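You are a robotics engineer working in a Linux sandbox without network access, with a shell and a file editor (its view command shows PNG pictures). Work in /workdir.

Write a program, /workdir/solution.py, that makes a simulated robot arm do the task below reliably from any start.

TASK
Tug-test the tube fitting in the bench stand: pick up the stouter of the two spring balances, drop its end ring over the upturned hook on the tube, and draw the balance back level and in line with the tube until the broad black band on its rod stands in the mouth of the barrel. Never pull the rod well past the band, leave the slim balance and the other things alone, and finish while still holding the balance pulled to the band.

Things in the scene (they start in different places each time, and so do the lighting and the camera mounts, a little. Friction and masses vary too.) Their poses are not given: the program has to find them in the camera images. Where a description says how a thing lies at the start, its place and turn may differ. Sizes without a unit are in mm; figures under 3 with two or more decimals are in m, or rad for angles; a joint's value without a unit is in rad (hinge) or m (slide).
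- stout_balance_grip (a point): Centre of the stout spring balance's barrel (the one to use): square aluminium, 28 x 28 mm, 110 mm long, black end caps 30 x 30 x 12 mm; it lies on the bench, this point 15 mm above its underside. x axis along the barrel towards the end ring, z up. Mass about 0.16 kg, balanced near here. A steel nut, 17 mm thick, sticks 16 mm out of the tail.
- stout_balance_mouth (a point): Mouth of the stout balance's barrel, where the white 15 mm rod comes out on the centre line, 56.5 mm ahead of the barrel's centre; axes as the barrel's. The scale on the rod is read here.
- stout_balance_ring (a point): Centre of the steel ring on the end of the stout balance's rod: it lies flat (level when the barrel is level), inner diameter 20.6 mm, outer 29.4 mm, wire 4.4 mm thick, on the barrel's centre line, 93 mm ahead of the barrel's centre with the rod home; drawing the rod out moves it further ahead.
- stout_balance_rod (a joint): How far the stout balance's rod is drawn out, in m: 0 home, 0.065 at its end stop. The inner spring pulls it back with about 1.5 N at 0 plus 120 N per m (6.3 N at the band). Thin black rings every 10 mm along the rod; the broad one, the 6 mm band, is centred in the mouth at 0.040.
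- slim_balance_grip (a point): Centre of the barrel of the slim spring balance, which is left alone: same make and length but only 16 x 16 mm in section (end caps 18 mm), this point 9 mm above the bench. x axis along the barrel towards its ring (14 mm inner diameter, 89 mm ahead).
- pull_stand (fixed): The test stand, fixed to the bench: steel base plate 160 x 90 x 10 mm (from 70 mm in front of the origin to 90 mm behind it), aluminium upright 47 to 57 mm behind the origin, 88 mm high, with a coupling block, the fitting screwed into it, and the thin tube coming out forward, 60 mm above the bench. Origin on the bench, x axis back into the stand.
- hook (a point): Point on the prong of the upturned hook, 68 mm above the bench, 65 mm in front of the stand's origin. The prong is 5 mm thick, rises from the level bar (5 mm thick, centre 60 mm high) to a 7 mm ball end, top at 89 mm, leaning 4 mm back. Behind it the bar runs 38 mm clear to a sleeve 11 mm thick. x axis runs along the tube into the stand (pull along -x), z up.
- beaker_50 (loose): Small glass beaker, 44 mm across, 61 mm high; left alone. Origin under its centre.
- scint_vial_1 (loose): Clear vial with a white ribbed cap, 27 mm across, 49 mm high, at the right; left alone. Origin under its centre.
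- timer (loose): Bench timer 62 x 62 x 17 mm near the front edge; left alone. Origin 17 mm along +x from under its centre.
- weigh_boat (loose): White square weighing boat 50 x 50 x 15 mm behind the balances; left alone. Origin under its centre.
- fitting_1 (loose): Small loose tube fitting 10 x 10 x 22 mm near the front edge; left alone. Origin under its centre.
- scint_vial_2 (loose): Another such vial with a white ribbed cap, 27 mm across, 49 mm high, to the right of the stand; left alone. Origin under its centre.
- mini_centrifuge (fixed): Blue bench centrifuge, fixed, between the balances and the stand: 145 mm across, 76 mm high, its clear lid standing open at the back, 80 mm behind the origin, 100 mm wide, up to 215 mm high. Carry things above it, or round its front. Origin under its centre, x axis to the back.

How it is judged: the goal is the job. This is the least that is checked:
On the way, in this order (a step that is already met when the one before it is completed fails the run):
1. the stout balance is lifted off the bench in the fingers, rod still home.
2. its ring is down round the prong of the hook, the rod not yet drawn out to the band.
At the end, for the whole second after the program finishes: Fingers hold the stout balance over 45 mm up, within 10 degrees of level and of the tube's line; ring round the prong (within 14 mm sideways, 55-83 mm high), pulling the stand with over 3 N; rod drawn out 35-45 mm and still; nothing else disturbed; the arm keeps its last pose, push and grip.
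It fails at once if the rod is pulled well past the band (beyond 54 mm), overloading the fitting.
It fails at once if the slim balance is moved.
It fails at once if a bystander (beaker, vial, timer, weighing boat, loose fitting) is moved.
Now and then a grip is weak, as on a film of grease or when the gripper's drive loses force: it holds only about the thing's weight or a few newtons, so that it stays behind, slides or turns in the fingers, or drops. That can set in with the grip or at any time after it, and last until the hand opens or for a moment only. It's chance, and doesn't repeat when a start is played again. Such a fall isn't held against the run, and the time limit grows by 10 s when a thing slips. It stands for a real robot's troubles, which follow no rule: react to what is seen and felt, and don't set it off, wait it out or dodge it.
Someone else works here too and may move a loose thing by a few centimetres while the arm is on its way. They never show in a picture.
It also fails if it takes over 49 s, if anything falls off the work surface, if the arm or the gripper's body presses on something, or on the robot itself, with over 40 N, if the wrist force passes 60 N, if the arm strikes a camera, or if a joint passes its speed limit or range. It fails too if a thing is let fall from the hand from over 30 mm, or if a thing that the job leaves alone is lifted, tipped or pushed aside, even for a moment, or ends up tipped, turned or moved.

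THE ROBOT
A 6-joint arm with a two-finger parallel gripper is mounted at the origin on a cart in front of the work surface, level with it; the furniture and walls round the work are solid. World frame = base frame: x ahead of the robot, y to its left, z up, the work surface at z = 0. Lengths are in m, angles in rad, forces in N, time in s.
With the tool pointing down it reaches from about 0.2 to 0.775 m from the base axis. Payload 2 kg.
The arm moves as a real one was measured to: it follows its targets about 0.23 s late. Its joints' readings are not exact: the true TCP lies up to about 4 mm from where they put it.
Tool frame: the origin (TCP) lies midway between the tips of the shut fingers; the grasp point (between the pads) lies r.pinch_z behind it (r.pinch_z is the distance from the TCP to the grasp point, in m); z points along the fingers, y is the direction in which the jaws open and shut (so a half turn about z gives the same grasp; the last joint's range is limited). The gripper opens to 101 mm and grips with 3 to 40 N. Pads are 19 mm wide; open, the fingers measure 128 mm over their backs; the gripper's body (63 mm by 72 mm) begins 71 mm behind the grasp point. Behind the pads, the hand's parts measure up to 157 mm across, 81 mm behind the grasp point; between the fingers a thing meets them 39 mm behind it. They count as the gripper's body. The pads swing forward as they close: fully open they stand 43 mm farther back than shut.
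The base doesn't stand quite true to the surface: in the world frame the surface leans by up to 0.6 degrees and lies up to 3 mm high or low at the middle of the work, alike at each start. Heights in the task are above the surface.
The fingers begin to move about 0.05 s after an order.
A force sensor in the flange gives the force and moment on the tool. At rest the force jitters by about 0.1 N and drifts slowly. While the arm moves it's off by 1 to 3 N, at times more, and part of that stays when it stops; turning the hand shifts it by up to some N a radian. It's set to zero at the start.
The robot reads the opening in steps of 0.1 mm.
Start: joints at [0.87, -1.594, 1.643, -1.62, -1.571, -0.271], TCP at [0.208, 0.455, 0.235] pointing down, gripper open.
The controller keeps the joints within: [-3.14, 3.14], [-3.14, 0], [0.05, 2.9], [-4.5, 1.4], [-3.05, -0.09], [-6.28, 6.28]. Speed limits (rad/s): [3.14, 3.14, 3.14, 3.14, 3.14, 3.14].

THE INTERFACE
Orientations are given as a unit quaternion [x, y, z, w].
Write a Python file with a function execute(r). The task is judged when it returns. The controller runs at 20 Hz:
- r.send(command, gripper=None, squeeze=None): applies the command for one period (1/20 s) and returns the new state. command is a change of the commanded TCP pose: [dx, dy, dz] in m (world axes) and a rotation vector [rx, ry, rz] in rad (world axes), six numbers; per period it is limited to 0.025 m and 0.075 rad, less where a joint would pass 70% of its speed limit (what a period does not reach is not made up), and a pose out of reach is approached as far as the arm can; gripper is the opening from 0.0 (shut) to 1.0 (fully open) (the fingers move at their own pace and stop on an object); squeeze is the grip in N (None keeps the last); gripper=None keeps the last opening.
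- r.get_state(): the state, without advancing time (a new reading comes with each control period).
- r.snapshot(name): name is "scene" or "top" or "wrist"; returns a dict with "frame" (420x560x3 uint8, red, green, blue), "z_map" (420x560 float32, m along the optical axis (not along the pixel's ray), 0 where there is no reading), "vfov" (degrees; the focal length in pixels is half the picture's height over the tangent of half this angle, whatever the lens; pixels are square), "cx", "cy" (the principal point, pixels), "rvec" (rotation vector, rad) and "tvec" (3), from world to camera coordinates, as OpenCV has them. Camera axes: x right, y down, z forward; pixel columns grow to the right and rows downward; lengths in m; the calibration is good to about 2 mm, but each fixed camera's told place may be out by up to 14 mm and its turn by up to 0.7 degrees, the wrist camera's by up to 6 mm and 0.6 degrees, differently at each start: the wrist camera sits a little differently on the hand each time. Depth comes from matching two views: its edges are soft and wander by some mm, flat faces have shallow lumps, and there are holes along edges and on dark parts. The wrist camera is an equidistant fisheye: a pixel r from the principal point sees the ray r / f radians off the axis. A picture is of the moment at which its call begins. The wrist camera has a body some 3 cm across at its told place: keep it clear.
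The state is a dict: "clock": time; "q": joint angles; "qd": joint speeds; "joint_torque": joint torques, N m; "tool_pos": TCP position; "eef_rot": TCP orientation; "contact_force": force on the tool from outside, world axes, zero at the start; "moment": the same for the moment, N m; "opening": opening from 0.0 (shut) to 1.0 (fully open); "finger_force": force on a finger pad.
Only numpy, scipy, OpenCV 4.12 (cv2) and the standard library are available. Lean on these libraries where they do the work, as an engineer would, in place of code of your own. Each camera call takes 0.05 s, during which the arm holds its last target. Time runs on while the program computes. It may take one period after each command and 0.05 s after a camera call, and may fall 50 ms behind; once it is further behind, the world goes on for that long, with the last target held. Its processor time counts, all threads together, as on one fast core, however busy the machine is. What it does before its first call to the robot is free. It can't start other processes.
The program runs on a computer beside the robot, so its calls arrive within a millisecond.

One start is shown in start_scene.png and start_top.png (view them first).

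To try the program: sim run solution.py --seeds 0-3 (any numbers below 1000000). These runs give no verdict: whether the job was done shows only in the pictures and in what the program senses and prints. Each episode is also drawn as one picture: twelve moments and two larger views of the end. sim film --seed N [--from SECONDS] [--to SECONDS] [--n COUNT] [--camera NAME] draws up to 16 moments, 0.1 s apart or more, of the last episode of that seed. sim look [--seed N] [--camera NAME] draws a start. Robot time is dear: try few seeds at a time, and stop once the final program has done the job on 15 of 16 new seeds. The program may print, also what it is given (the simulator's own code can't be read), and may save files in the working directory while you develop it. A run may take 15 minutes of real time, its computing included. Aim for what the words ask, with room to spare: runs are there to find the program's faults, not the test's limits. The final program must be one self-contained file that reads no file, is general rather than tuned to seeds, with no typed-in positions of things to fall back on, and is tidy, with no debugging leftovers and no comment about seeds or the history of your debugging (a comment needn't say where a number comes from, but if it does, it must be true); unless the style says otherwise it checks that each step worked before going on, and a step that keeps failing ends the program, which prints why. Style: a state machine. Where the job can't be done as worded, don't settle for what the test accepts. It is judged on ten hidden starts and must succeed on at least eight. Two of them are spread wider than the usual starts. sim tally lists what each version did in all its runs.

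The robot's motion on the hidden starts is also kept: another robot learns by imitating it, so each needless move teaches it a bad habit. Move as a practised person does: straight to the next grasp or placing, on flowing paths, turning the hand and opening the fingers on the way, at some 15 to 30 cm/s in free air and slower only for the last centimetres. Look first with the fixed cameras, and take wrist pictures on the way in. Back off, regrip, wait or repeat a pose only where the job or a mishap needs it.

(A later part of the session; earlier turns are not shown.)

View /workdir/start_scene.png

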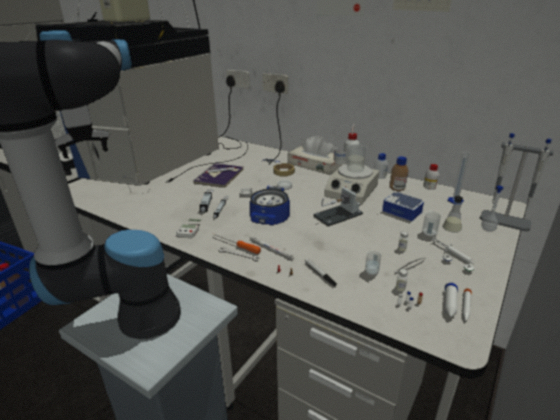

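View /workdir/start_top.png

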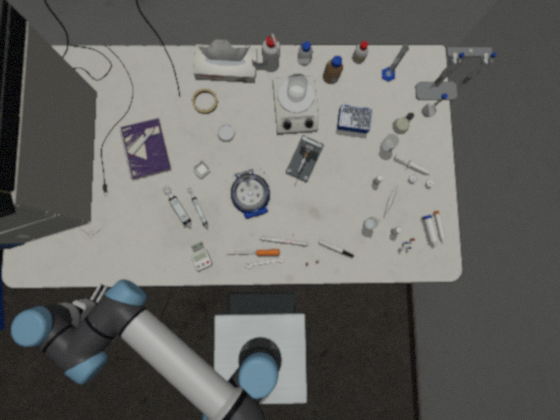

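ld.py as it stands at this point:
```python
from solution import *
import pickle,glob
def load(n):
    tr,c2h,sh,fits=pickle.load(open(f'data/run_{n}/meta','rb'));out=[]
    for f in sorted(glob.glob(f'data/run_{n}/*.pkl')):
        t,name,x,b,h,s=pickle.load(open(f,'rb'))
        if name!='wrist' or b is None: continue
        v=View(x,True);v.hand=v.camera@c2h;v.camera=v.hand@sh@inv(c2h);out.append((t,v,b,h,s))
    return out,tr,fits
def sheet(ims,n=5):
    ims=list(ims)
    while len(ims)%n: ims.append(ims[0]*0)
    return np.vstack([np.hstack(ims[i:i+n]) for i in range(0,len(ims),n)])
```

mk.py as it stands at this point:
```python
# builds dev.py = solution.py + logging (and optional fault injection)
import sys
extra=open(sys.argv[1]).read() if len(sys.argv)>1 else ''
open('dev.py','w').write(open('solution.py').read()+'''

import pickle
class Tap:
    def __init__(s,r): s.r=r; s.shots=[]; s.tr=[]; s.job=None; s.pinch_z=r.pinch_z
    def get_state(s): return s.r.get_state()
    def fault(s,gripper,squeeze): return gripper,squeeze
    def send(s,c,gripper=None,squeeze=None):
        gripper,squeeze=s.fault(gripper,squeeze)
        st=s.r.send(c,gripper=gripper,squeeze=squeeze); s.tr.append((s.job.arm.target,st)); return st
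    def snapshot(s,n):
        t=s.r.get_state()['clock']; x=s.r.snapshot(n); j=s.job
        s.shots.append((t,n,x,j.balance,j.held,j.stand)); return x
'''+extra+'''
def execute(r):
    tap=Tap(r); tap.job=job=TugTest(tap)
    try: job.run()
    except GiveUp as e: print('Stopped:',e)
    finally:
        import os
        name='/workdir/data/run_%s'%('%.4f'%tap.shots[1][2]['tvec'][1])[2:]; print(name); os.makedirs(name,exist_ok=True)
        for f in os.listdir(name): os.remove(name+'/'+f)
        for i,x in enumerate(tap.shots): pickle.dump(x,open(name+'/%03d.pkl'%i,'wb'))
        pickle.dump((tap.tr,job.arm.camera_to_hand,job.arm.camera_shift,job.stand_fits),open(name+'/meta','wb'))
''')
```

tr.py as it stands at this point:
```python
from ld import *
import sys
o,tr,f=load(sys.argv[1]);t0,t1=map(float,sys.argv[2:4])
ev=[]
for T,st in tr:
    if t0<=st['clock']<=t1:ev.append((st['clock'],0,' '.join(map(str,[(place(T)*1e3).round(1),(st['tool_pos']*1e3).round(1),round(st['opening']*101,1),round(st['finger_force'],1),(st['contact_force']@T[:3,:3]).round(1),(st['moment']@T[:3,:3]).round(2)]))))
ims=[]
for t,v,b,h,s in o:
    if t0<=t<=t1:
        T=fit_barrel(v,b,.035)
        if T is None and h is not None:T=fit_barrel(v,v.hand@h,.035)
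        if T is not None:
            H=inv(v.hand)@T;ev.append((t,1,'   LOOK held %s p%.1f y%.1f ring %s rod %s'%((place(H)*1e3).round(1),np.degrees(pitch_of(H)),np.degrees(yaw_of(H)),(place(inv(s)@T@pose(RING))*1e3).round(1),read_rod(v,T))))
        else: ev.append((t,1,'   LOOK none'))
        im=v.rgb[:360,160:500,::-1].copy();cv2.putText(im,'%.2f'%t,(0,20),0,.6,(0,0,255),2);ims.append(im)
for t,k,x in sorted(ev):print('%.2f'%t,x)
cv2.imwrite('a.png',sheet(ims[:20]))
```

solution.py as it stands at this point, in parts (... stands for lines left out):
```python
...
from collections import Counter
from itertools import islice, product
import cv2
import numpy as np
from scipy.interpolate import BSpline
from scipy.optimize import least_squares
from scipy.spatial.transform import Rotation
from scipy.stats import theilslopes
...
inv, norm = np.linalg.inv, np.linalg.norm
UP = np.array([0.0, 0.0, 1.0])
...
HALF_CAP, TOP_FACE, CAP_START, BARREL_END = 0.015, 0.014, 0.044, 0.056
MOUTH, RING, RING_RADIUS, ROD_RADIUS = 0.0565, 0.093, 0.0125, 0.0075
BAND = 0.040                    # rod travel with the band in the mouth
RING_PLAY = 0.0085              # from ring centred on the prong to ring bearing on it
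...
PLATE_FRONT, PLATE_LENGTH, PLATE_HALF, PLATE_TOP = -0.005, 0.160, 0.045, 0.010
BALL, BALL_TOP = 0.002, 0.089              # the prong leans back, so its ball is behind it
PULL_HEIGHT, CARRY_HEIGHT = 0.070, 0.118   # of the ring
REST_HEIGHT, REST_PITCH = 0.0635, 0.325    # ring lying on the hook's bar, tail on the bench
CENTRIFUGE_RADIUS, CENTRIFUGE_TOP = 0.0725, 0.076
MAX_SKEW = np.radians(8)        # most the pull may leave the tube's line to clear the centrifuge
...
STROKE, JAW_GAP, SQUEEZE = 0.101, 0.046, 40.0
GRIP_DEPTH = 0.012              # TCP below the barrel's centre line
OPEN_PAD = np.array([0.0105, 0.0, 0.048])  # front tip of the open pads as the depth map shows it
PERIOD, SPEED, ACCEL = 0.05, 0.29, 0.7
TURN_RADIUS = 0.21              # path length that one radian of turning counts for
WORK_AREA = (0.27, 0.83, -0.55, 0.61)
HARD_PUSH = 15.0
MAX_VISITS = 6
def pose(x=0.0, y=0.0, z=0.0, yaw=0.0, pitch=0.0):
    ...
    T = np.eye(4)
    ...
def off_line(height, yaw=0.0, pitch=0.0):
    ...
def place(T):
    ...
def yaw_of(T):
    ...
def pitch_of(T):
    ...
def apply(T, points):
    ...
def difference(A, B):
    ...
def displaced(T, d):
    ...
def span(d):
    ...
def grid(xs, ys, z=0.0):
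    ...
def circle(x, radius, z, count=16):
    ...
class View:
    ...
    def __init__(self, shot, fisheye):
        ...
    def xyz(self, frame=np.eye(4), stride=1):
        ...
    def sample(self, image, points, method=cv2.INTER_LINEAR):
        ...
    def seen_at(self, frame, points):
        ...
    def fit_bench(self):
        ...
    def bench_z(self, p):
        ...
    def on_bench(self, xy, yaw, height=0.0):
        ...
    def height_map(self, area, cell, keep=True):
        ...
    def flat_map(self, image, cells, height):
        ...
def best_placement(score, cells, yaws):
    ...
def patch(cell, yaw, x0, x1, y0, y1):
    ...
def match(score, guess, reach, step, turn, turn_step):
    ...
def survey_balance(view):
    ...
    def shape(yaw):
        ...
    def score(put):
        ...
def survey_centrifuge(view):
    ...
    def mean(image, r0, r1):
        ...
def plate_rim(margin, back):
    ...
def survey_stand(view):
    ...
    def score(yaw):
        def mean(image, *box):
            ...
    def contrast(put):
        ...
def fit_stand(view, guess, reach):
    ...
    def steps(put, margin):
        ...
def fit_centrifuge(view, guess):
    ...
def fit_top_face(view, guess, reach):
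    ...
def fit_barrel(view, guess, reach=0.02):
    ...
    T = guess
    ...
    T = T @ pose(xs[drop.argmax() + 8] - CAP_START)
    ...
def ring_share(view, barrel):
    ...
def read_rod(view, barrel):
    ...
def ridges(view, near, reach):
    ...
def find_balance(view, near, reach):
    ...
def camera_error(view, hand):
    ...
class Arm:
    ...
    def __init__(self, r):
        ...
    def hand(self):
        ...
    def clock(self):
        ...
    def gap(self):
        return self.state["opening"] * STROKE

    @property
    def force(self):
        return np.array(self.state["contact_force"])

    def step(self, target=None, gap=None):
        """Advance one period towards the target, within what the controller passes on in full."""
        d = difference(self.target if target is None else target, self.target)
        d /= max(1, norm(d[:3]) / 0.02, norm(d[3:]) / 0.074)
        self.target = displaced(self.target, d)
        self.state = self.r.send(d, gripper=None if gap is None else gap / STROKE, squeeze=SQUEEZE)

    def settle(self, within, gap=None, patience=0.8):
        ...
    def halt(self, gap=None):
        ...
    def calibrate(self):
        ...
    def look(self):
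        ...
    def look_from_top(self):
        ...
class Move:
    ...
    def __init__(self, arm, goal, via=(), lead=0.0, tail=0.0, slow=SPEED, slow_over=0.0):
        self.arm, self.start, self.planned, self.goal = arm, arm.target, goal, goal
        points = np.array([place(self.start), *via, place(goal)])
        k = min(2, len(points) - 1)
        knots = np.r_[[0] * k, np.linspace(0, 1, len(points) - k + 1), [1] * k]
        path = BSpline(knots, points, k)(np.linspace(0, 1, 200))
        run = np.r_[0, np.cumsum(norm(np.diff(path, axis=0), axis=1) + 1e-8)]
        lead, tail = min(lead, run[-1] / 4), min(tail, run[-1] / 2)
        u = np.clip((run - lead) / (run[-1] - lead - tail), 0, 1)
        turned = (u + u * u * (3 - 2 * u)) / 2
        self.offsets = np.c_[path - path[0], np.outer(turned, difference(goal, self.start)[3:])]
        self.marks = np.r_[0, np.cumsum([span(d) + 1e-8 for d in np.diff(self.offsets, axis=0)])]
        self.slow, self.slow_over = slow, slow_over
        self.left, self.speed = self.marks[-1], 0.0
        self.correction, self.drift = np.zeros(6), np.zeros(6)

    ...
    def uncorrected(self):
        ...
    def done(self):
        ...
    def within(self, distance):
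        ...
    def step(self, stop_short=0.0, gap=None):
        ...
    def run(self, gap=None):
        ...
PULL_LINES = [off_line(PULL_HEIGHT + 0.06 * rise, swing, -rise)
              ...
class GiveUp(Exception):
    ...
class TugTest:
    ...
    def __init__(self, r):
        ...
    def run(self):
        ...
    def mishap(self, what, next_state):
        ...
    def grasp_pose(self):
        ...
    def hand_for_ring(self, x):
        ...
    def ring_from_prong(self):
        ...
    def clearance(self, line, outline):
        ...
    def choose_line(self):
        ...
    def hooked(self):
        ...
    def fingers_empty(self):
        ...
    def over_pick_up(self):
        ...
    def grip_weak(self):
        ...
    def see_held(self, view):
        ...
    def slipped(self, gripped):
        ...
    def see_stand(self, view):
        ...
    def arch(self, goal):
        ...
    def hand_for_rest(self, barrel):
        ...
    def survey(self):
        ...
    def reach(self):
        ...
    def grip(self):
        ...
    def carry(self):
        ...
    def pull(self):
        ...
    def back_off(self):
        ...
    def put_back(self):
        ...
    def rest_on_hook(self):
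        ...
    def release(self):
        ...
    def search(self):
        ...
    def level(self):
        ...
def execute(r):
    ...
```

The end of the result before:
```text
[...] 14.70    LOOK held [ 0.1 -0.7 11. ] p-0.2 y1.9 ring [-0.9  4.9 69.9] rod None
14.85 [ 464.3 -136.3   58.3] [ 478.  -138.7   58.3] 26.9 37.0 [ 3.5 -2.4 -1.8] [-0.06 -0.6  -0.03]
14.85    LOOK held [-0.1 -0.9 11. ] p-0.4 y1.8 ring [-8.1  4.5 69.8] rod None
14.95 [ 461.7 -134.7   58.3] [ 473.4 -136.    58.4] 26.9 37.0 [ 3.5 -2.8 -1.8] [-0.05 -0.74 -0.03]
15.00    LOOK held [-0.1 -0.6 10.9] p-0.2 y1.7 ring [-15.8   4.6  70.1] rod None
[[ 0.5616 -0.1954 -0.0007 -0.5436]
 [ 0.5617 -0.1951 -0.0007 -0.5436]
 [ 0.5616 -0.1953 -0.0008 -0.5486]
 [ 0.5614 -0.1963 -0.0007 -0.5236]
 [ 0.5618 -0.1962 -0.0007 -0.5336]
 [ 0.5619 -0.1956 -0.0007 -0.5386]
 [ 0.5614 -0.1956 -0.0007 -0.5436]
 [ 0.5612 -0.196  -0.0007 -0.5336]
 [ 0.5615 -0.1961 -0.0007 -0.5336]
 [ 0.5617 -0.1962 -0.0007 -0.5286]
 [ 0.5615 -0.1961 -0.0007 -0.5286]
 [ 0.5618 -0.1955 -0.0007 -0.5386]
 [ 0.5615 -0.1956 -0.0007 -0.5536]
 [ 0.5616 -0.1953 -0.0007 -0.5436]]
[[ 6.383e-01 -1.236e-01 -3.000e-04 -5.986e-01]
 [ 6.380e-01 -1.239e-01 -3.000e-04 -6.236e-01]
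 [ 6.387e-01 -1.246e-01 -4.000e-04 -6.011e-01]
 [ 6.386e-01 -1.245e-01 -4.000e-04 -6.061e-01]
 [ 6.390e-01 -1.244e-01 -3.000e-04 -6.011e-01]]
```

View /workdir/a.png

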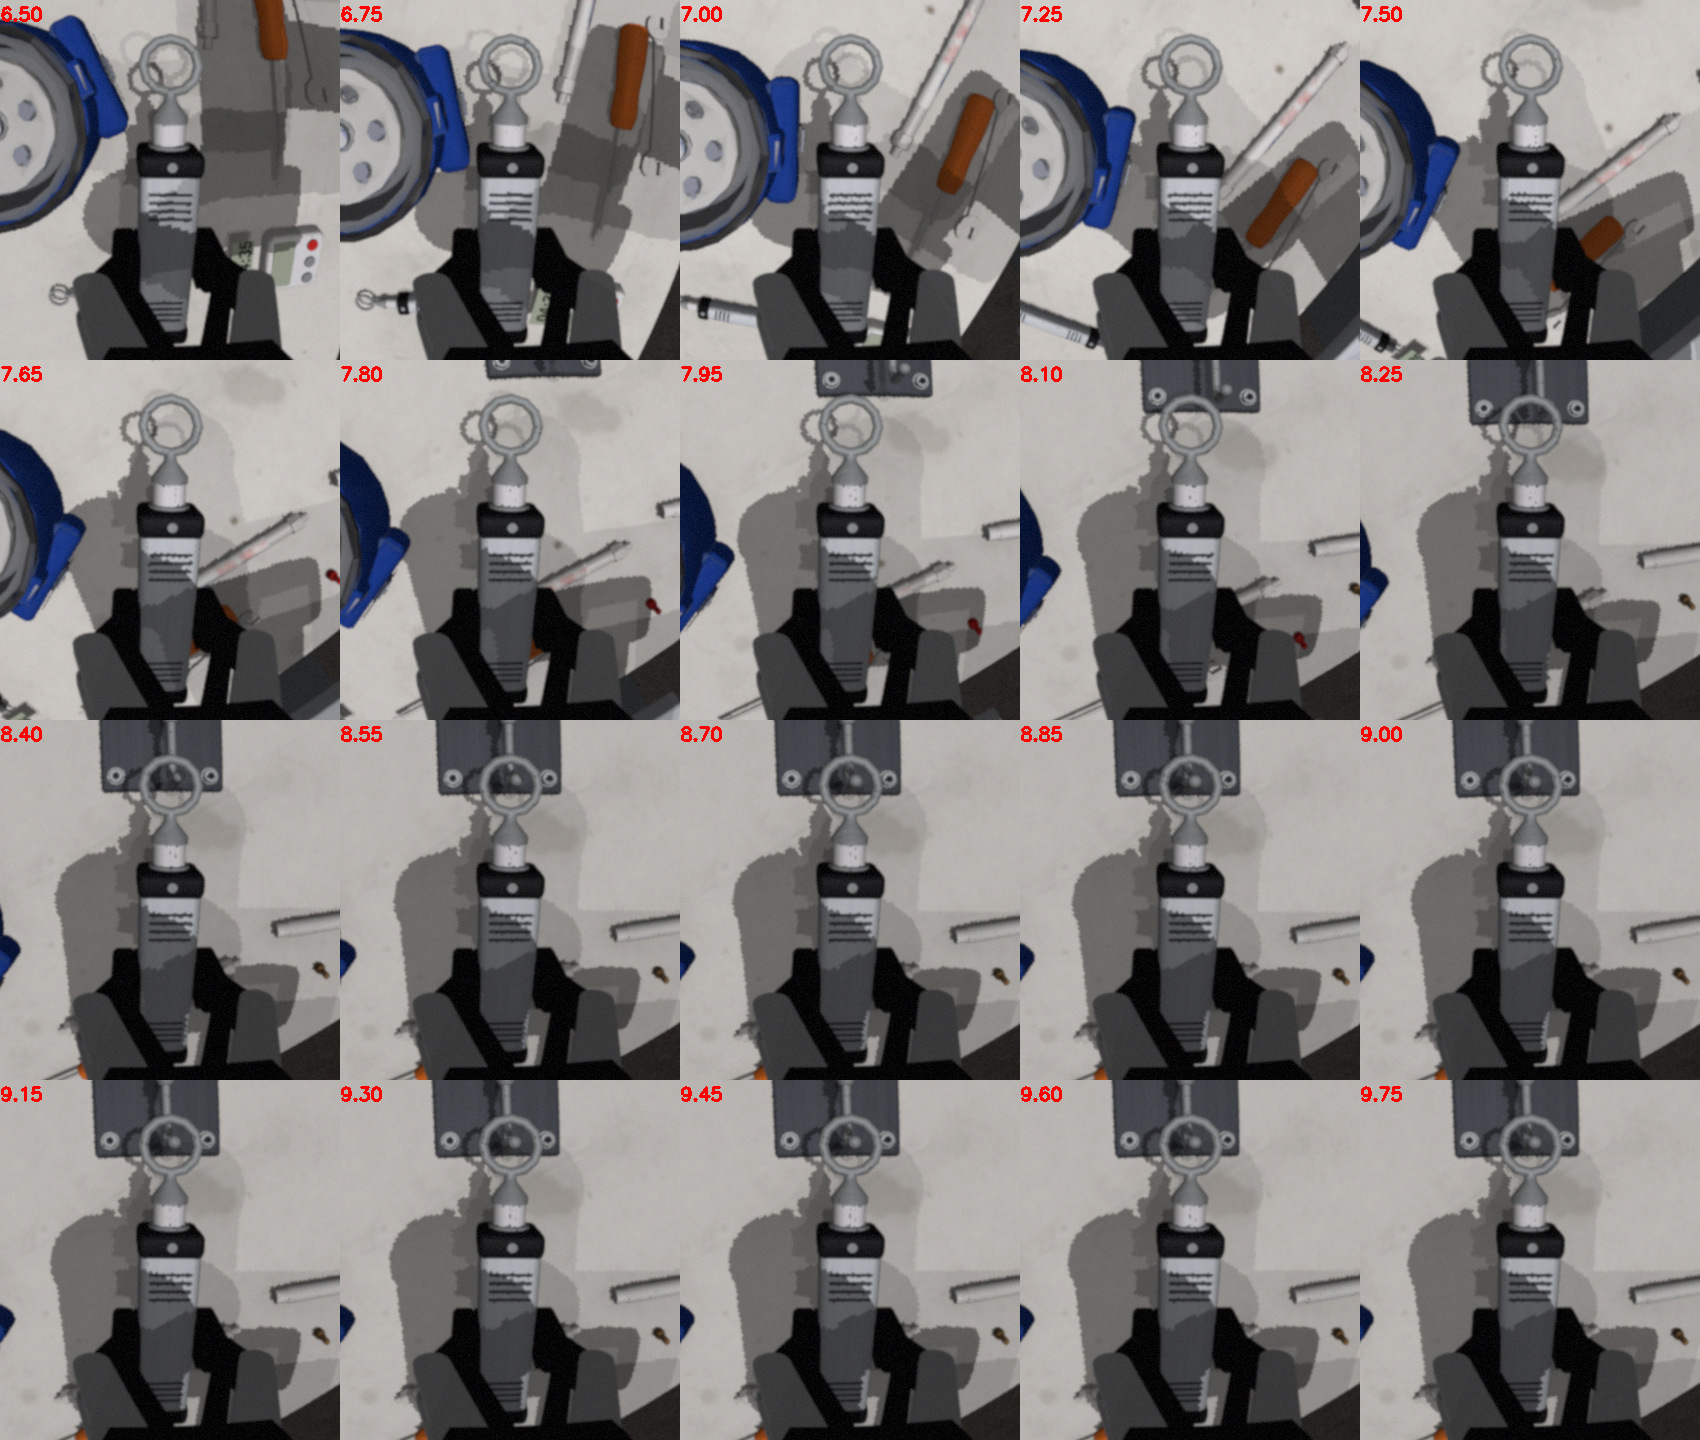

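```bash
cd /workdir; cat > v11.py <<'E'
from ld import *
import sys
from scipy.optimize import least_squares
for n in sys.argv[1:]:
    tr=pickle.load(open(f'data/run_{n}/meta','rb'))[0]
    t=np.array([s['clock'] for T,s in tr]);X=np.array([place(T) for T,s in tr]);M=np.array([s['tool_pos'] for T,s in tr])
    tt=np.arange(0,t[-1]+.01,.005);U=X[np.clip(np.searchsorted(t-.05,tt,'right')-1,0,None)]
    from scipy.signal import lfilter
    def sim(p):
        y=U-U[0]
        for tau in p[1:]:
            a=np.exp(-.005/tau);y=lfilter([1-a],[1,-a],y,axis=0)
        return np.array([np.interp(t-p[0],tt,y[:,i]) for i in range(3)]).T+U[0]
    r=least_squares(lambda p:(sim(p)-M)[:,2],[.08,.11,.04],bounds=(.001,.4));print(n,r.x)
    E=M-sim(r.x)
    for i in range(1,len(t),3 if n=='5158' else 14):
        if t[i]<9:print(round(t[i],2),(E[i]*1e3).round(1),(difference(tr[i][0],tr[i-1][0])[[0,1,2,5]]*1e3).round(0),tr[i][1]['q'].round(2))
E
python3 v11.py 5158 5115
```

```text
5158 [0.07912605 0.10668464 0.06848976]
0.4 [-1.3  0.6  0.3] [ 3. -1. -1.  8.] [ 0.87 -1.59  1.64 -1.62 -1.57 -0.27]
0.55 [-0.4  0.2  0.1] [ 7. -3. -2. 23.] [ 0.86 -1.59  1.65 -1.62 -1.57 -0.29]
0.7 [0.1 0.1 0. ] [10. -4. -2. 42.] [ 0.84 -1.59  1.65 -1.63 -1.57 -0.35]
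0.85 [0.3 0.4 0. ] [ 9. -4. -2. 48.] [ 0.79 -1.59  1.66 -1.64 -1.57 -0.48]
1.0 [ 0.3  0.6 -0. ] [ 9. -4. -2. 51.] [ 0.74 -1.58  1.67 -1.66 -1.57 -0.66]
1.15 [0.2 0.7 0. ] [ 8. -4. -2. 53.] [ 0.68 -1.57  1.67 -1.67 -1.57 -0.85]
1.3 [0.1 0.7 0.1] [ 8. -4. -2. 54.] [ 0.63 -1.55  1.67 -1.69 -1.57 -1.05]
1.45 [0.1 0.6 0.1] [ 8. -4. -2. 54.] [ 0.59 -1.53  1.67 -1.71 -1.57 -1.26]
1.6 [0.1 0.6 0.1] [ 8. -4. -2. 55.] [ 0.54 -1.51  1.66 -1.72 -1.57 -1.46]
1.75 [0.1 0.6 0.1] [ 8. -4. -2. 55.] [ 0.5  -1.49  1.65 -1.74 -1.57 -1.67]
1.9 [0.1 0.6 0.1] [ 8. -4. -3. 54.] [ 0.46 -1.46  1.64 -1.76 -1.57 -1.87]
2.05 [0.1 0.6 0.2] [ 8. -4. -3. 53.] [ 0.43 -1.43  1.63 -1.77 -1.57 -2.07]
2.25 [0.3 0.4 0. ] [ 9. -2. -2. 48.] [ 0.38 -1.39  1.61 -1.79 -1.57 -2.31]
2.45 [0.2 0.3 0.1] [ 9. -4. -4. 48.] [ 0.35 -1.35  1.58 -1.82 -1.57 -2.51]
2.65 [0.2 0.3 0. ] [ 8. -4. -6. 44.] [ 0.32 -1.31  1.56 -1.85 -1.57 -2.68]
2.85 [ 0.3  0.2 -0.1] [  1.  -1. -11.  32.] [ 0.29 -1.26  1.54 -1.88 -1.57 -2.85]
3.05 [ 0.1  0.2 -0.2] [ -0.  -0. -10.  -2.] [ 0.27 -1.22  1.56 -1.93 -1.57 -2.98]
3.25 [ 0.2  0.1 -0.3] [-0. -0. -7. -0.] [ 0.27 -1.19  1.6  -2.   -1.57 -3.02]
3.45 [ 0.2  0.1 -0.1] [-0. -0. -5. -2.] [ 0.26 -1.17  1.63 -2.06 -1.57 -3.03]
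3.65 [ 0.1  0.  -0.1] [-0. -0. -5.  1.] [ 0.26 -1.15  1.66 -2.1  -1.57 -3.03]
3.8 [ 0.1  0.  -0.1] [-0. -0. -0.  0.] [ 0.26 -1.14  1.67 -2.12 -1.57 -3.03]
3.95 [-0. -0. -0.] [0. 0. 0. 0.] [ 0.26 -1.13  1.68 -2.14 -1.57 -3.03]
4.1 [-0. -0.  0.] [0. 0. 0. 0.] [ 0.26 -1.12  1.68 -2.14 -1.57 -3.03]
4.25 [0.3 0.1 0.6] [0. 0. 0. 0.] [ 0.26 -1.12  1.68 -2.14 -1.57 -3.03]
4.45 [0.2 0.1 0.5] [0. 0. 5. 0.] [ 0.26 -1.12  1.68 -2.14 -1.57 -3.03]
4.65 [-0.1 -0.  -0.1] [ 0. -0. 10. -0.] [ 0.26 -1.13  1.67 -2.12 -1.57 -3.03]
4.85 [ 0.2  0.  -0.2] [-2. -4. 11. 37.] [ 0.26 -1.16  1.63 -2.06 -1.57 -3.03]
5.0 [ 0.3 -0.1 -0.2] [-4. -9.  4. 46.] [ 0.26 -1.2   1.61 -2.   -1.57 -3.07]
5.2 [ 0.4 -0.3 -0. ] [-4. -9.  2. 51.] [ 0.23 -1.26  1.63 -1.96 -1.57 -3.22]
5.4 [ 0.4 -0.3  0.1] [-4. -8.  1. 54.] [ 0.19 -1.32  1.69 -1.95 -1.57 -3.41]
5.6 [ 0.4 -0.3  0.1] [-4. -8.  0. 55.] [ 0.14 -1.37  1.74 -1.96 -1.57 -3.62]
5.75 [ 0.3 -0.3  0.1] [-3. -8.  0. 56.] [ 0.11 -1.41  1.78 -1.96 -1.57 -3.78]
5.95 [ 0.2 -0.3  0.1] [-3. -8.  0. 57.] [ 0.06 -1.45  1.83 -1.96 -1.57 -4.  ]
6.15 [ 0.2 -0.2  0. ] [-3. -8. -0. 59.] [ 0.01 -1.49  1.88 -1.97 -1.56 -4.24]
6.35 [ 0.2 -0.2  0. ] [-3. -8. -0. 58.] [-0.04 -1.53  1.92 -1.97 -1.56 -4.48]
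6.5 [ 0.2 -0.3 -0. ] [-2. -8. -0. 57.] [-0.08 -1.55  1.94 -1.97 -1.56 -4.65]
6.7 [ 0.2 -0.2 -0. ] [-2. -8.  0. 56.] [-0.13 -1.58  1.97 -1.97 -1.56 -4.89]
6.9 [ 0.3 -0.1 -0.1] [-1. -9. -0. 55.] [-0.19 -1.61  1.99 -1.96 -1.56 -5.13]
7.1 [ 0.4 -0.  -0. ] [-0. -9. -0. 53.] [-0.25 -1.62  2.01 -1.96 -1.56 -5.37]
7.25 [ 0.4 -0.1 -0.1] [  1. -10.  -0.  51.] [-0.3  -1.62  2.01 -1.96 -1.56 -5.54]
7.45 [ 0.4  0.1 -0.1] [  2. -10.  -0.  44.] [-0.36 -1.62  2.01 -1.96 -1.56 -5.77]
7.65 [ 0.4  0.3 -0.1] [ 2. -9. -0. 29.] [-0.42 -1.6   1.98 -1.96 -1.56 -5.99]
7.9 [ 0.3  0.3 -0. ] [ 2. -8. -1.  0.] [-0.48 -1.57  1.95 -1.96 -1.56 -6.16]
8.1 [ 0.1  0.3 -0.1] [ 0. -6. -2.  3.] [-0.52 -1.54  1.93 -1.96 -1.56 -6.22]
8.35 [ 0.8  1.5 -0.1] [-0. -0. -3. -0.] [-0.55 -1.52  1.92 -1.97 -1.56 -6.27]
8.55 [ 2.1  3.8 -0.1] [ 0. -0. -0. -0.] [-0.56 -1.5   1.92 -1.99 -1.56 -6.28]
8.8 [ 2.5  4.3 -0.1] [ 0.  0.  0. -2.] [-0.56 -1.5   1.92 -2.   -1.56 -6.28]
5115 [0.07760223 0.0995258  0.07590912]
0.41 [-1.3  0.7  0.4] [ 3. -1. -1. -6.] [ 0.87 -1.59  1.64 -1.62 -1.57 -0.27]
1.11 [0.5 0.8 0. ] [ 10.  -5.  -3. -44.] [ 0.68 -1.57  1.68 -1.68 -1.57 -0.18]
1.86 [0.1 0.6 0.1] [  9.  -5.  -5. -41.] [ 0.43 -1.44  1.67 -1.8  -1.57  0.2 ]
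2.81 [ 0.1  0.1 -0.1] [ 0. -0. -6. -1.] [ 0.32 -1.23  1.68 -2.03 -1.57  0.53]
3.56 [-0.  -0.1  0.1] [0. 0. 0. 0.] [ 0.32 -1.17  1.75 -2.15 -1.57  0.54]
4.41 [ 0.3 -0.3 -0.1] [ -4. -13.   4.  -7.] [ 0.31 -1.25  1.68 -2.   -1.57  0.54]
5.31 [ 0.9 -0.7  0.2] [ -2. -14.  -0. -10.] [-0.02 -1.56  1.94 -1.95 -1.57  0.34]
6.21 [ 0.5  0.5 -0.1] [ 2. -7. -1. -0.] [-0.42 -1.58  1.97 -1.95 -1.57  0.06]
7.26 [-0.1  0.  -0.2] [ 0.  0. -4. -3.] [-0.48 -1.49  1.95 -2.03 -1.57  0.01]
8.36 [ 0.3 -0.   0.1] [-3.  1. -0.  1.] [-0.48 -1.51  2.04 -2.09 -1.57  0.01]
```

```bash
cd /workdir; python3 - <<'E'
s=open('solution.py').read()
def rep(a,b):
    global s
    assert s.count(a)==1,a
    s=s.replace(a,b)
rep("np.outer(turned, difference(goal, self.start)[3:])","np.outer(turned, arm.turn_to(goal))")
rep('''    def step(self, target=None''','''    def turn_to(self, goal):
        """Rotation vector to the goal: the long way round if the short way winds up the wrist."""
        short = difference(goal, self.target)[3:]
        long = short * (1 - 2 * np.pi / max(norm(short), 1e-9))
        heading = self.state["q"][0] - self.state["q"][5]    # the hand's yaw, whole turns included
        return min((short, long), key=lambda turn: norm(turn) + abs(heading + turn[2]))

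    def step(self, target=None''')
open('solution.py','w').write(s)
E
cat > f_weak.py <<'E'
def fault(s,gripper,squeeze):
    j=s.job;st=j.arm.state
    if not hasattr(s,'ph'): s.ph=0
    if s.ph==0 and j.held is not None and j.stand_fits:
        x,y,z=j.ring_from_prong()
        if z<.078 and x<-TRIG: s.ph=1;print('INJECT',st['clock'])
    if s.ph==1:
        if gripper is not None and gripper>.3: s.ph=2
        else: squeeze=3.0
    return gripper,squeeze
Tap.fault=fault
TRIG=0.035
E
python3 mk.py f_weak.py; sim run dev.py --seeds 4,7,9
```

```text
seed 4: ran (17.79 s, 0.19 s of it while the program computed)
  peaks (forces smoothed over 0.04 s; joint_speed as a share of its limit): {'wrist_N': 14.05, 'joint_speed': 0.23}
  printed:
     0.00 s  survey
     0.00 s  reach
     3.24 s  grip
     3.64 s  carry
     7.89 s  pull
    INJECT 9.1417
     9.24 s    the grip has gone weak
     9.24 s  rest_on_hook
    11.84 s  release
    12.89 s  grip
    13.19 s  level
    14.64 s  pull
    Holding: rod out 39.3 mm, pull 6.3 N, 5.6 degrees off the tube's line
    /workdir/data/run_5350
seed 7: ran (19.24 s, 0.19 s of it while the program computed)
  peaks (forces smoothed over 0.04 s; joint_speed as a share of its limit): {'wrist_N': 11.95, 'joint_speed': 0.43}
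  printed:
     0.00 s  survey
     0.00 s  reach
     3.84 s  grip
     4.24 s  carry
    10.49 s  pull
    INJECT 11.6917
    11.79 s    the grip has gone weak
    11.79 s  rest_on_hook
    13.74 s  release
    14.64 s  grip
    14.94 s  level
    16.09 s  pull
    Holding: rod out 39.3 mm, pull 6.7 N, 0.1 degrees off the tube's line
    /workdir/data/run_5158
seed 9: ran (18.8 s, 0.2 s of it while the program computed)
  peaks (forces smoothed over 0.04 s; joint_speed as a share of its limit): {'wrist_N': 10.82, 'joint_speed': 0.39}; upsets: ['stout_balance was moved 22 mm at 2.6 s']
  printed:
     0.00 s  survey
     0.00 s  reach
     4.40 s  grip
     4.90 s  carry
     9.90 s  pull
    INJECT 11.1
    11.20 s    the grip has gone weak
    11.20 s  rest_on_hook
    13.20 s  release
    14.00 s  grip
    14.30 s  level
    15.50 s  pull
    Holding: rod out 39.3 mm, pull 7.0 N, 0.1 degrees off the tube's line
    /workdir/data/run_5348
seed 4 drawn, picture: /workdir/pics/film_35_4.png
seed 7 drawn, picture: /workdir/pics/film_35_7.png
seed 9 drawn, picture: /workdir/pics/film_35_9.png
3 run
```

View /workdir/pics/film_35_4.png

```bash
cd /workdir; python3 tr.py 5348 11 15.6 | grep -E "LOOK|^11\.[0-6]" | cut -c1-120
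cat > f_drop.py <<'E'
def fault(s,gripper,squeeze):
    j=s.job;st=j.arm.state
    if not hasattr(s,'ph'): s.ph=0; s.n=0; s.when=np.random.default_rng(int(s.shots[1][2]['tvec'][1]*1e6)).uniform(1.0,3.6)
    if s.ph==0 and j.picked_from is not None:
        s.n+=1
        if s.n*.0625>s.when: s.ph=1; s.n=0; print('INJECT',st['clock'],st['tool_pos'])
    if s.ph==1:
        s.n+=1
        if gripper is not None and gripper>.3: s.ph=2
        elif s.n<8: gripper=.295
        elif s.n==8: gripper=0.
    return gripper,squeeze
Tap.fault=fault
E
python3 mk.py f_drop.py; sim run dev.py --seeds 10,11,12,14
```

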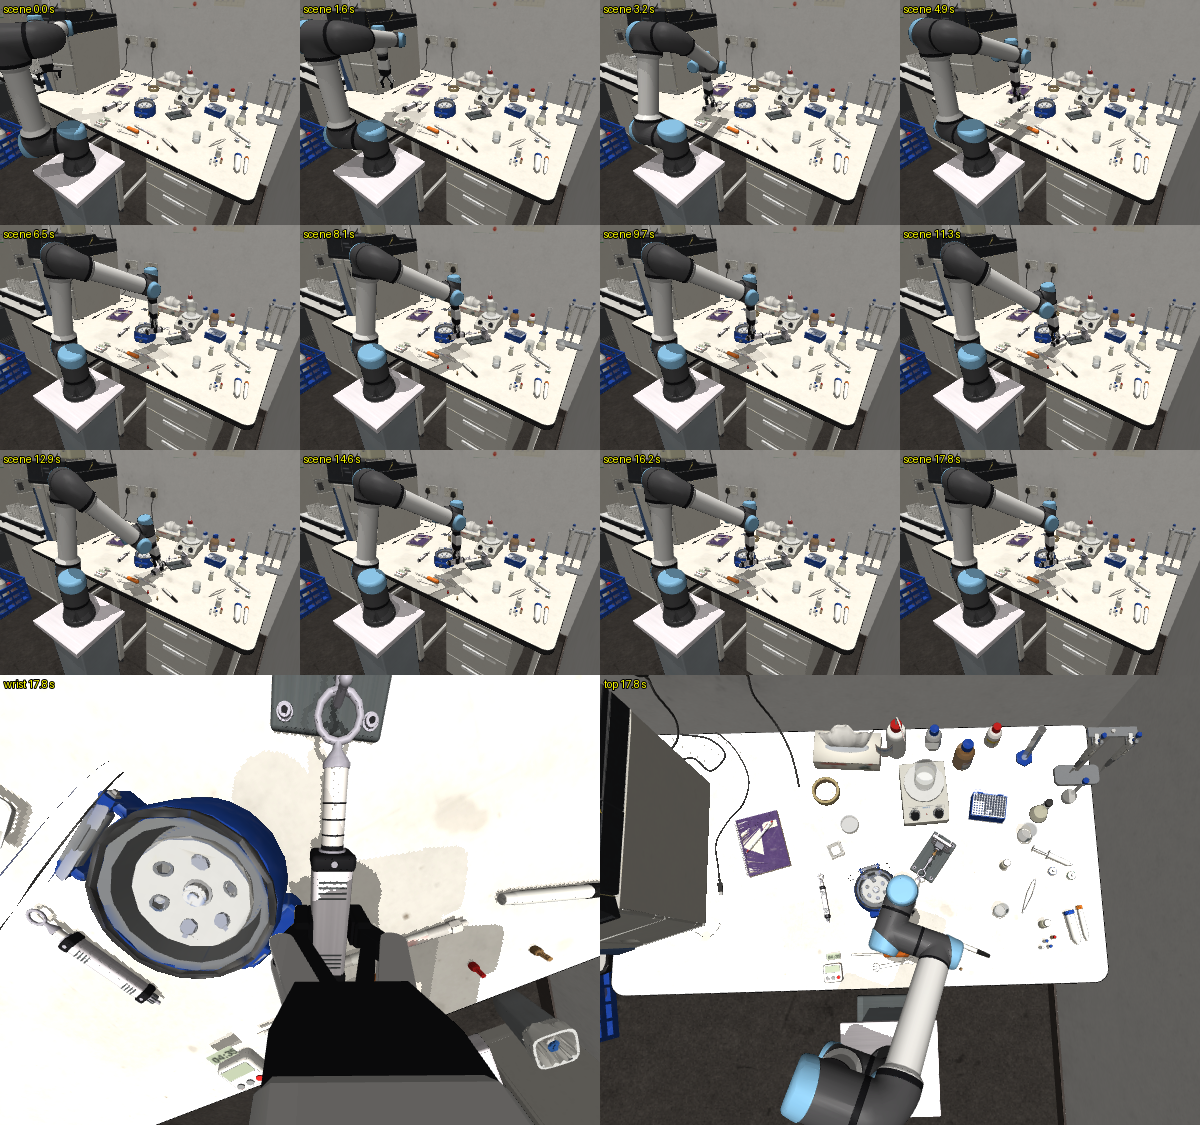

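```text
11.05 [ 487.2 -169.1   57.8] [ 496.1 -171.3   57.9] 26.9 36.8 [ 3.2 -1.  -3. ] [ 0.29 -1.6   0.15]
11.10 [ 486.3 -168.8   57.8] [ 494.3 -170.8   57.9] 26.9 36.8 [ 3.8 -0.7 -2.1] [ 0.3  -1.7   0.17]
11.10    LOOK held [-0.4 -0.9 11.1] p-0.2 y1.9 ring [-40.4   0.4  70.1] rod 0.03159999999999995
11.20 [ 486.2 -168.8   57.8] [ 490.8 -169.9   57.9] 28.3 1.0 [ 0.4 -1.5  0.6] [ 0.29 -0.28  0.09]
11.25 [ 490.8 -169.9   57.9] [ 489.5 -169.6   57.9] 28.1 3.7 [ 2.8 -1.6 -2.5] [ 0.25 -1.19  0.15]
11.30 [ 490.8 -169.9   57.9] [ 488.9 -169.4   57.9] 28.1 3.6 [ 2.1 -1.6 -2. ] [ 0.24 -1.18  0.14]
11.35 [ 490.8 -169.9   57.9] [ 489.  -169.4   57.9] 28.1 3.6 [ 2.  -1.7 -2.4] [ 0.23 -1.21  0.15]
11.40 [ 490.8 -169.9   57.9] [ 489.5 -169.5   58. ] 28.1 3.6 [ 2.4 -1.8 -2.2] [ 0.25 -1.21  0.14]
11.45 [ 490.8 -169.9   57.9] [ 489.9 -169.6   57.9] 28.1 3.7 [ 2.2 -1.7 -2. ] [ 0.24 -1.2   0.14]
11.45    LOOK held [14.8  0.   8.6] p-0.5 y1.9 ring [-29.7   1.1  67.2] rod None
11.55 [ 492.4 -170.4   58.1] [ 490.6 -169.8   57.9] 28.1 3.6 [ 2.2 -1.7 -2.2] [ 0.25 -1.18  0.15]
11.60 [ 495.7 -171.4   58.6] [ 490.8 -169.8   58. ] 28.1 3.6 [ 1.4 -2.2 -2.2] [ 0.24 -1.14  0.15]
11.65 [ 499.9 -172.6   59.1] [ 491.4 -170.    58. ] 28.1 3.5 [ 1.  -2.3 -2.6] [ 0.22 -1.07  0.13]
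13.40    LOOK held [14.3  0.1  6.4] p0.6 y0.3 ring [-3.9  0.6 61.6] rod None
14.30    LOOK held [ 0.4 -0.4 11.4] p-0.0 y1.3 ring [-3.4  2.2 61.4] rod None
15.50    LOOK held [ 0.3 -0.5 11.4] p-0.0 y1.9 ring [-1.7  0.9 69.2] rod None
seed 10: ran (10.96 s, 0.76 s of it while the program computed)
  peaks (forces smoothed over 0.04 s; joint_speed as a share of its limit): {'wrist_N': 13.25, 'joint_speed': 0.2}
  printed:
     0.00 s  survey
     0.00 s  reach
     3.10 s  grip
     3.45 s  carry
    INJECT 6.1 [ 0.465202   -0.00976491  0.10717371]
     6.20 s    the balance is slipping in the fingers
     6.20 s  put_back
     6.75 s    the balance slipped out of the fingers
     6.75 s  release
     7.25 s  search
     8.25 s    the balance isn't seen lying with its ring flat
     8.25 s  search
     8.25 s    the balance isn't seen lying with its ring flat
     8.25 s  search
     8.25 s    the balance isn't seen lying with its ring flat
     8.25 s  search
     8.25 s    the balance isn't seen lying with its ring flat
     8.25 s  search
     8.25 s    the balance isn't seen lying with its ring flat
     8.25 s  search
     8.25 s    the balance isn't seen lying with its ring flat
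    Stopped: 'search' keeps failing; last trouble: the balance isn't seen lying with its ring flat
    /workdir/data/run_5194
seed 11: ran (13.38 s, 0.63 s of it while the program computed)
  peaks (forces smoothed over 0.04 s; joint_speed as a share of its limit): {'wrist_N': 12.18, 'joint_speed': 0.4}
  printed:
     0.00 s  survey
     0.00 s  reach
     4.70 s  grip
     5.15 s  carry
    INJECT 8.65 [ 0.45079481 -0.19367548  0.10528526]
     9.00 s    the balance is slipping in the fingers
     9.00 s  put_back
     9.35 s    the balance slipped out of the fingers
     9.35 s  release
     9.75 s  search
    10.80 s    the balance isn't seen lying with its ring flat
    10.80 s  search
    10.80 s    the balance isn't seen lying with its ring flat
    10.80 s  search
    10.80 s    the balance isn't seen lying with its ring flat
    10.80 s  search
    10.80 s    the balance isn't seen lying with its ring flat
    10.80 s  search
    10.80 s    the balance isn't seen lying with its ring flat
    10.80 s  search
    10.80 s    the balance isn't seen lying with its ring flat
    Stopped: 'search' keeps failing; last trouble: the balance isn't seen lying with its ring flat
    /workdir/data/run_5264
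seed 12: ran (11.54 s, 0.74 s of it while the program computed)
  peaks (forces smoothed over 0.04 s; joint_speed as a share of its limit): {'wrist_N': 18.05, 'joint_speed': 0.24}
  printed:
     0.00 s  survey
     0.00 s  reach
     2.90 s  grip
     3.35 s  carry
    INJECT 6.65 [ 0.48453878 -0.10414933  0.10508066]
     6.80 s    the balance is slipping in the fingers
     6.80 s  put_back
     7.35 s    the balance slipped out of the fingers
     7.35 s  release
     7.85 s  search
     8.85 s    the balance isn't seen lying with its ring flat
     8.85 s  search
     8.85 s    the balance isn't seen lying with its ring flat
     8.85 s  search
     8.85 s    the balance isn't seen lying with its ring flat
     8.85 s  search
     8.85 s    the balance isn't seen lying with its ring flat
     8.85 s  search
     8.85 s    the balance isn't seen lying with its ring flat
     8.85 s  search
     8.85 s    the balance isn't seen lying with its ring flat
    Stopped: 'search' keeps failing; last trouble: the balance isn't seen lying with its ring flat
    /workdir/data/run_5245
seed 14: ran (11.36 s, 0.66 s of it while the program computed)
  peaks (forces smoothed over 0.04 s; joint_speed as a share of its limit): {'wrist_N': 17.43, 'joint_speed': 0.37}
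  printed:
     0.00 s  survey
     0.00 s  reach
     2.94 s  grip
     3.29 s  carry
    INJECT 6.5417 [ 0.48855333 -0.05397438  0.10688851]
     6.69 s    the balance is slipping in the fingers
     6.69 s  put_back
     7.24 s    the balance slipped out of the fingers
     7.24 s  release
     7.74 s  search
     8.74 s    the balance isn't seen lying with its ring flat
     8.74 s  search
     8.74 s    the balance isn't seen lying with its ring flat
     8.74 s  search
     8.74 s    the balance isn't seen lying with its ring flat
     8.74 s  search
     8.74 s    the balance isn't seen lying with its ring flat
     8.74 s  search
     8.74 s    the balance isn't seen lying with its ring flat
     8.74 s  search
     8.74 s    the balance isn't seen lying with its ring flat
    Stopped: 'search' keeps failing; last trouble: the balance isn't seen lying with its ring flat
    /workdir/data/run_5370
seed 10 drawn, picture: /workdir/pics/film_39_10.png
seed 11 drawn, picture: /workdir/pics/film_39_11.png
seed 12 drawn, picture: /workdir/pics/film_39_12.png
seed 14 drawn, picture: /workdir/pics/film_39_14.png
4 run
```

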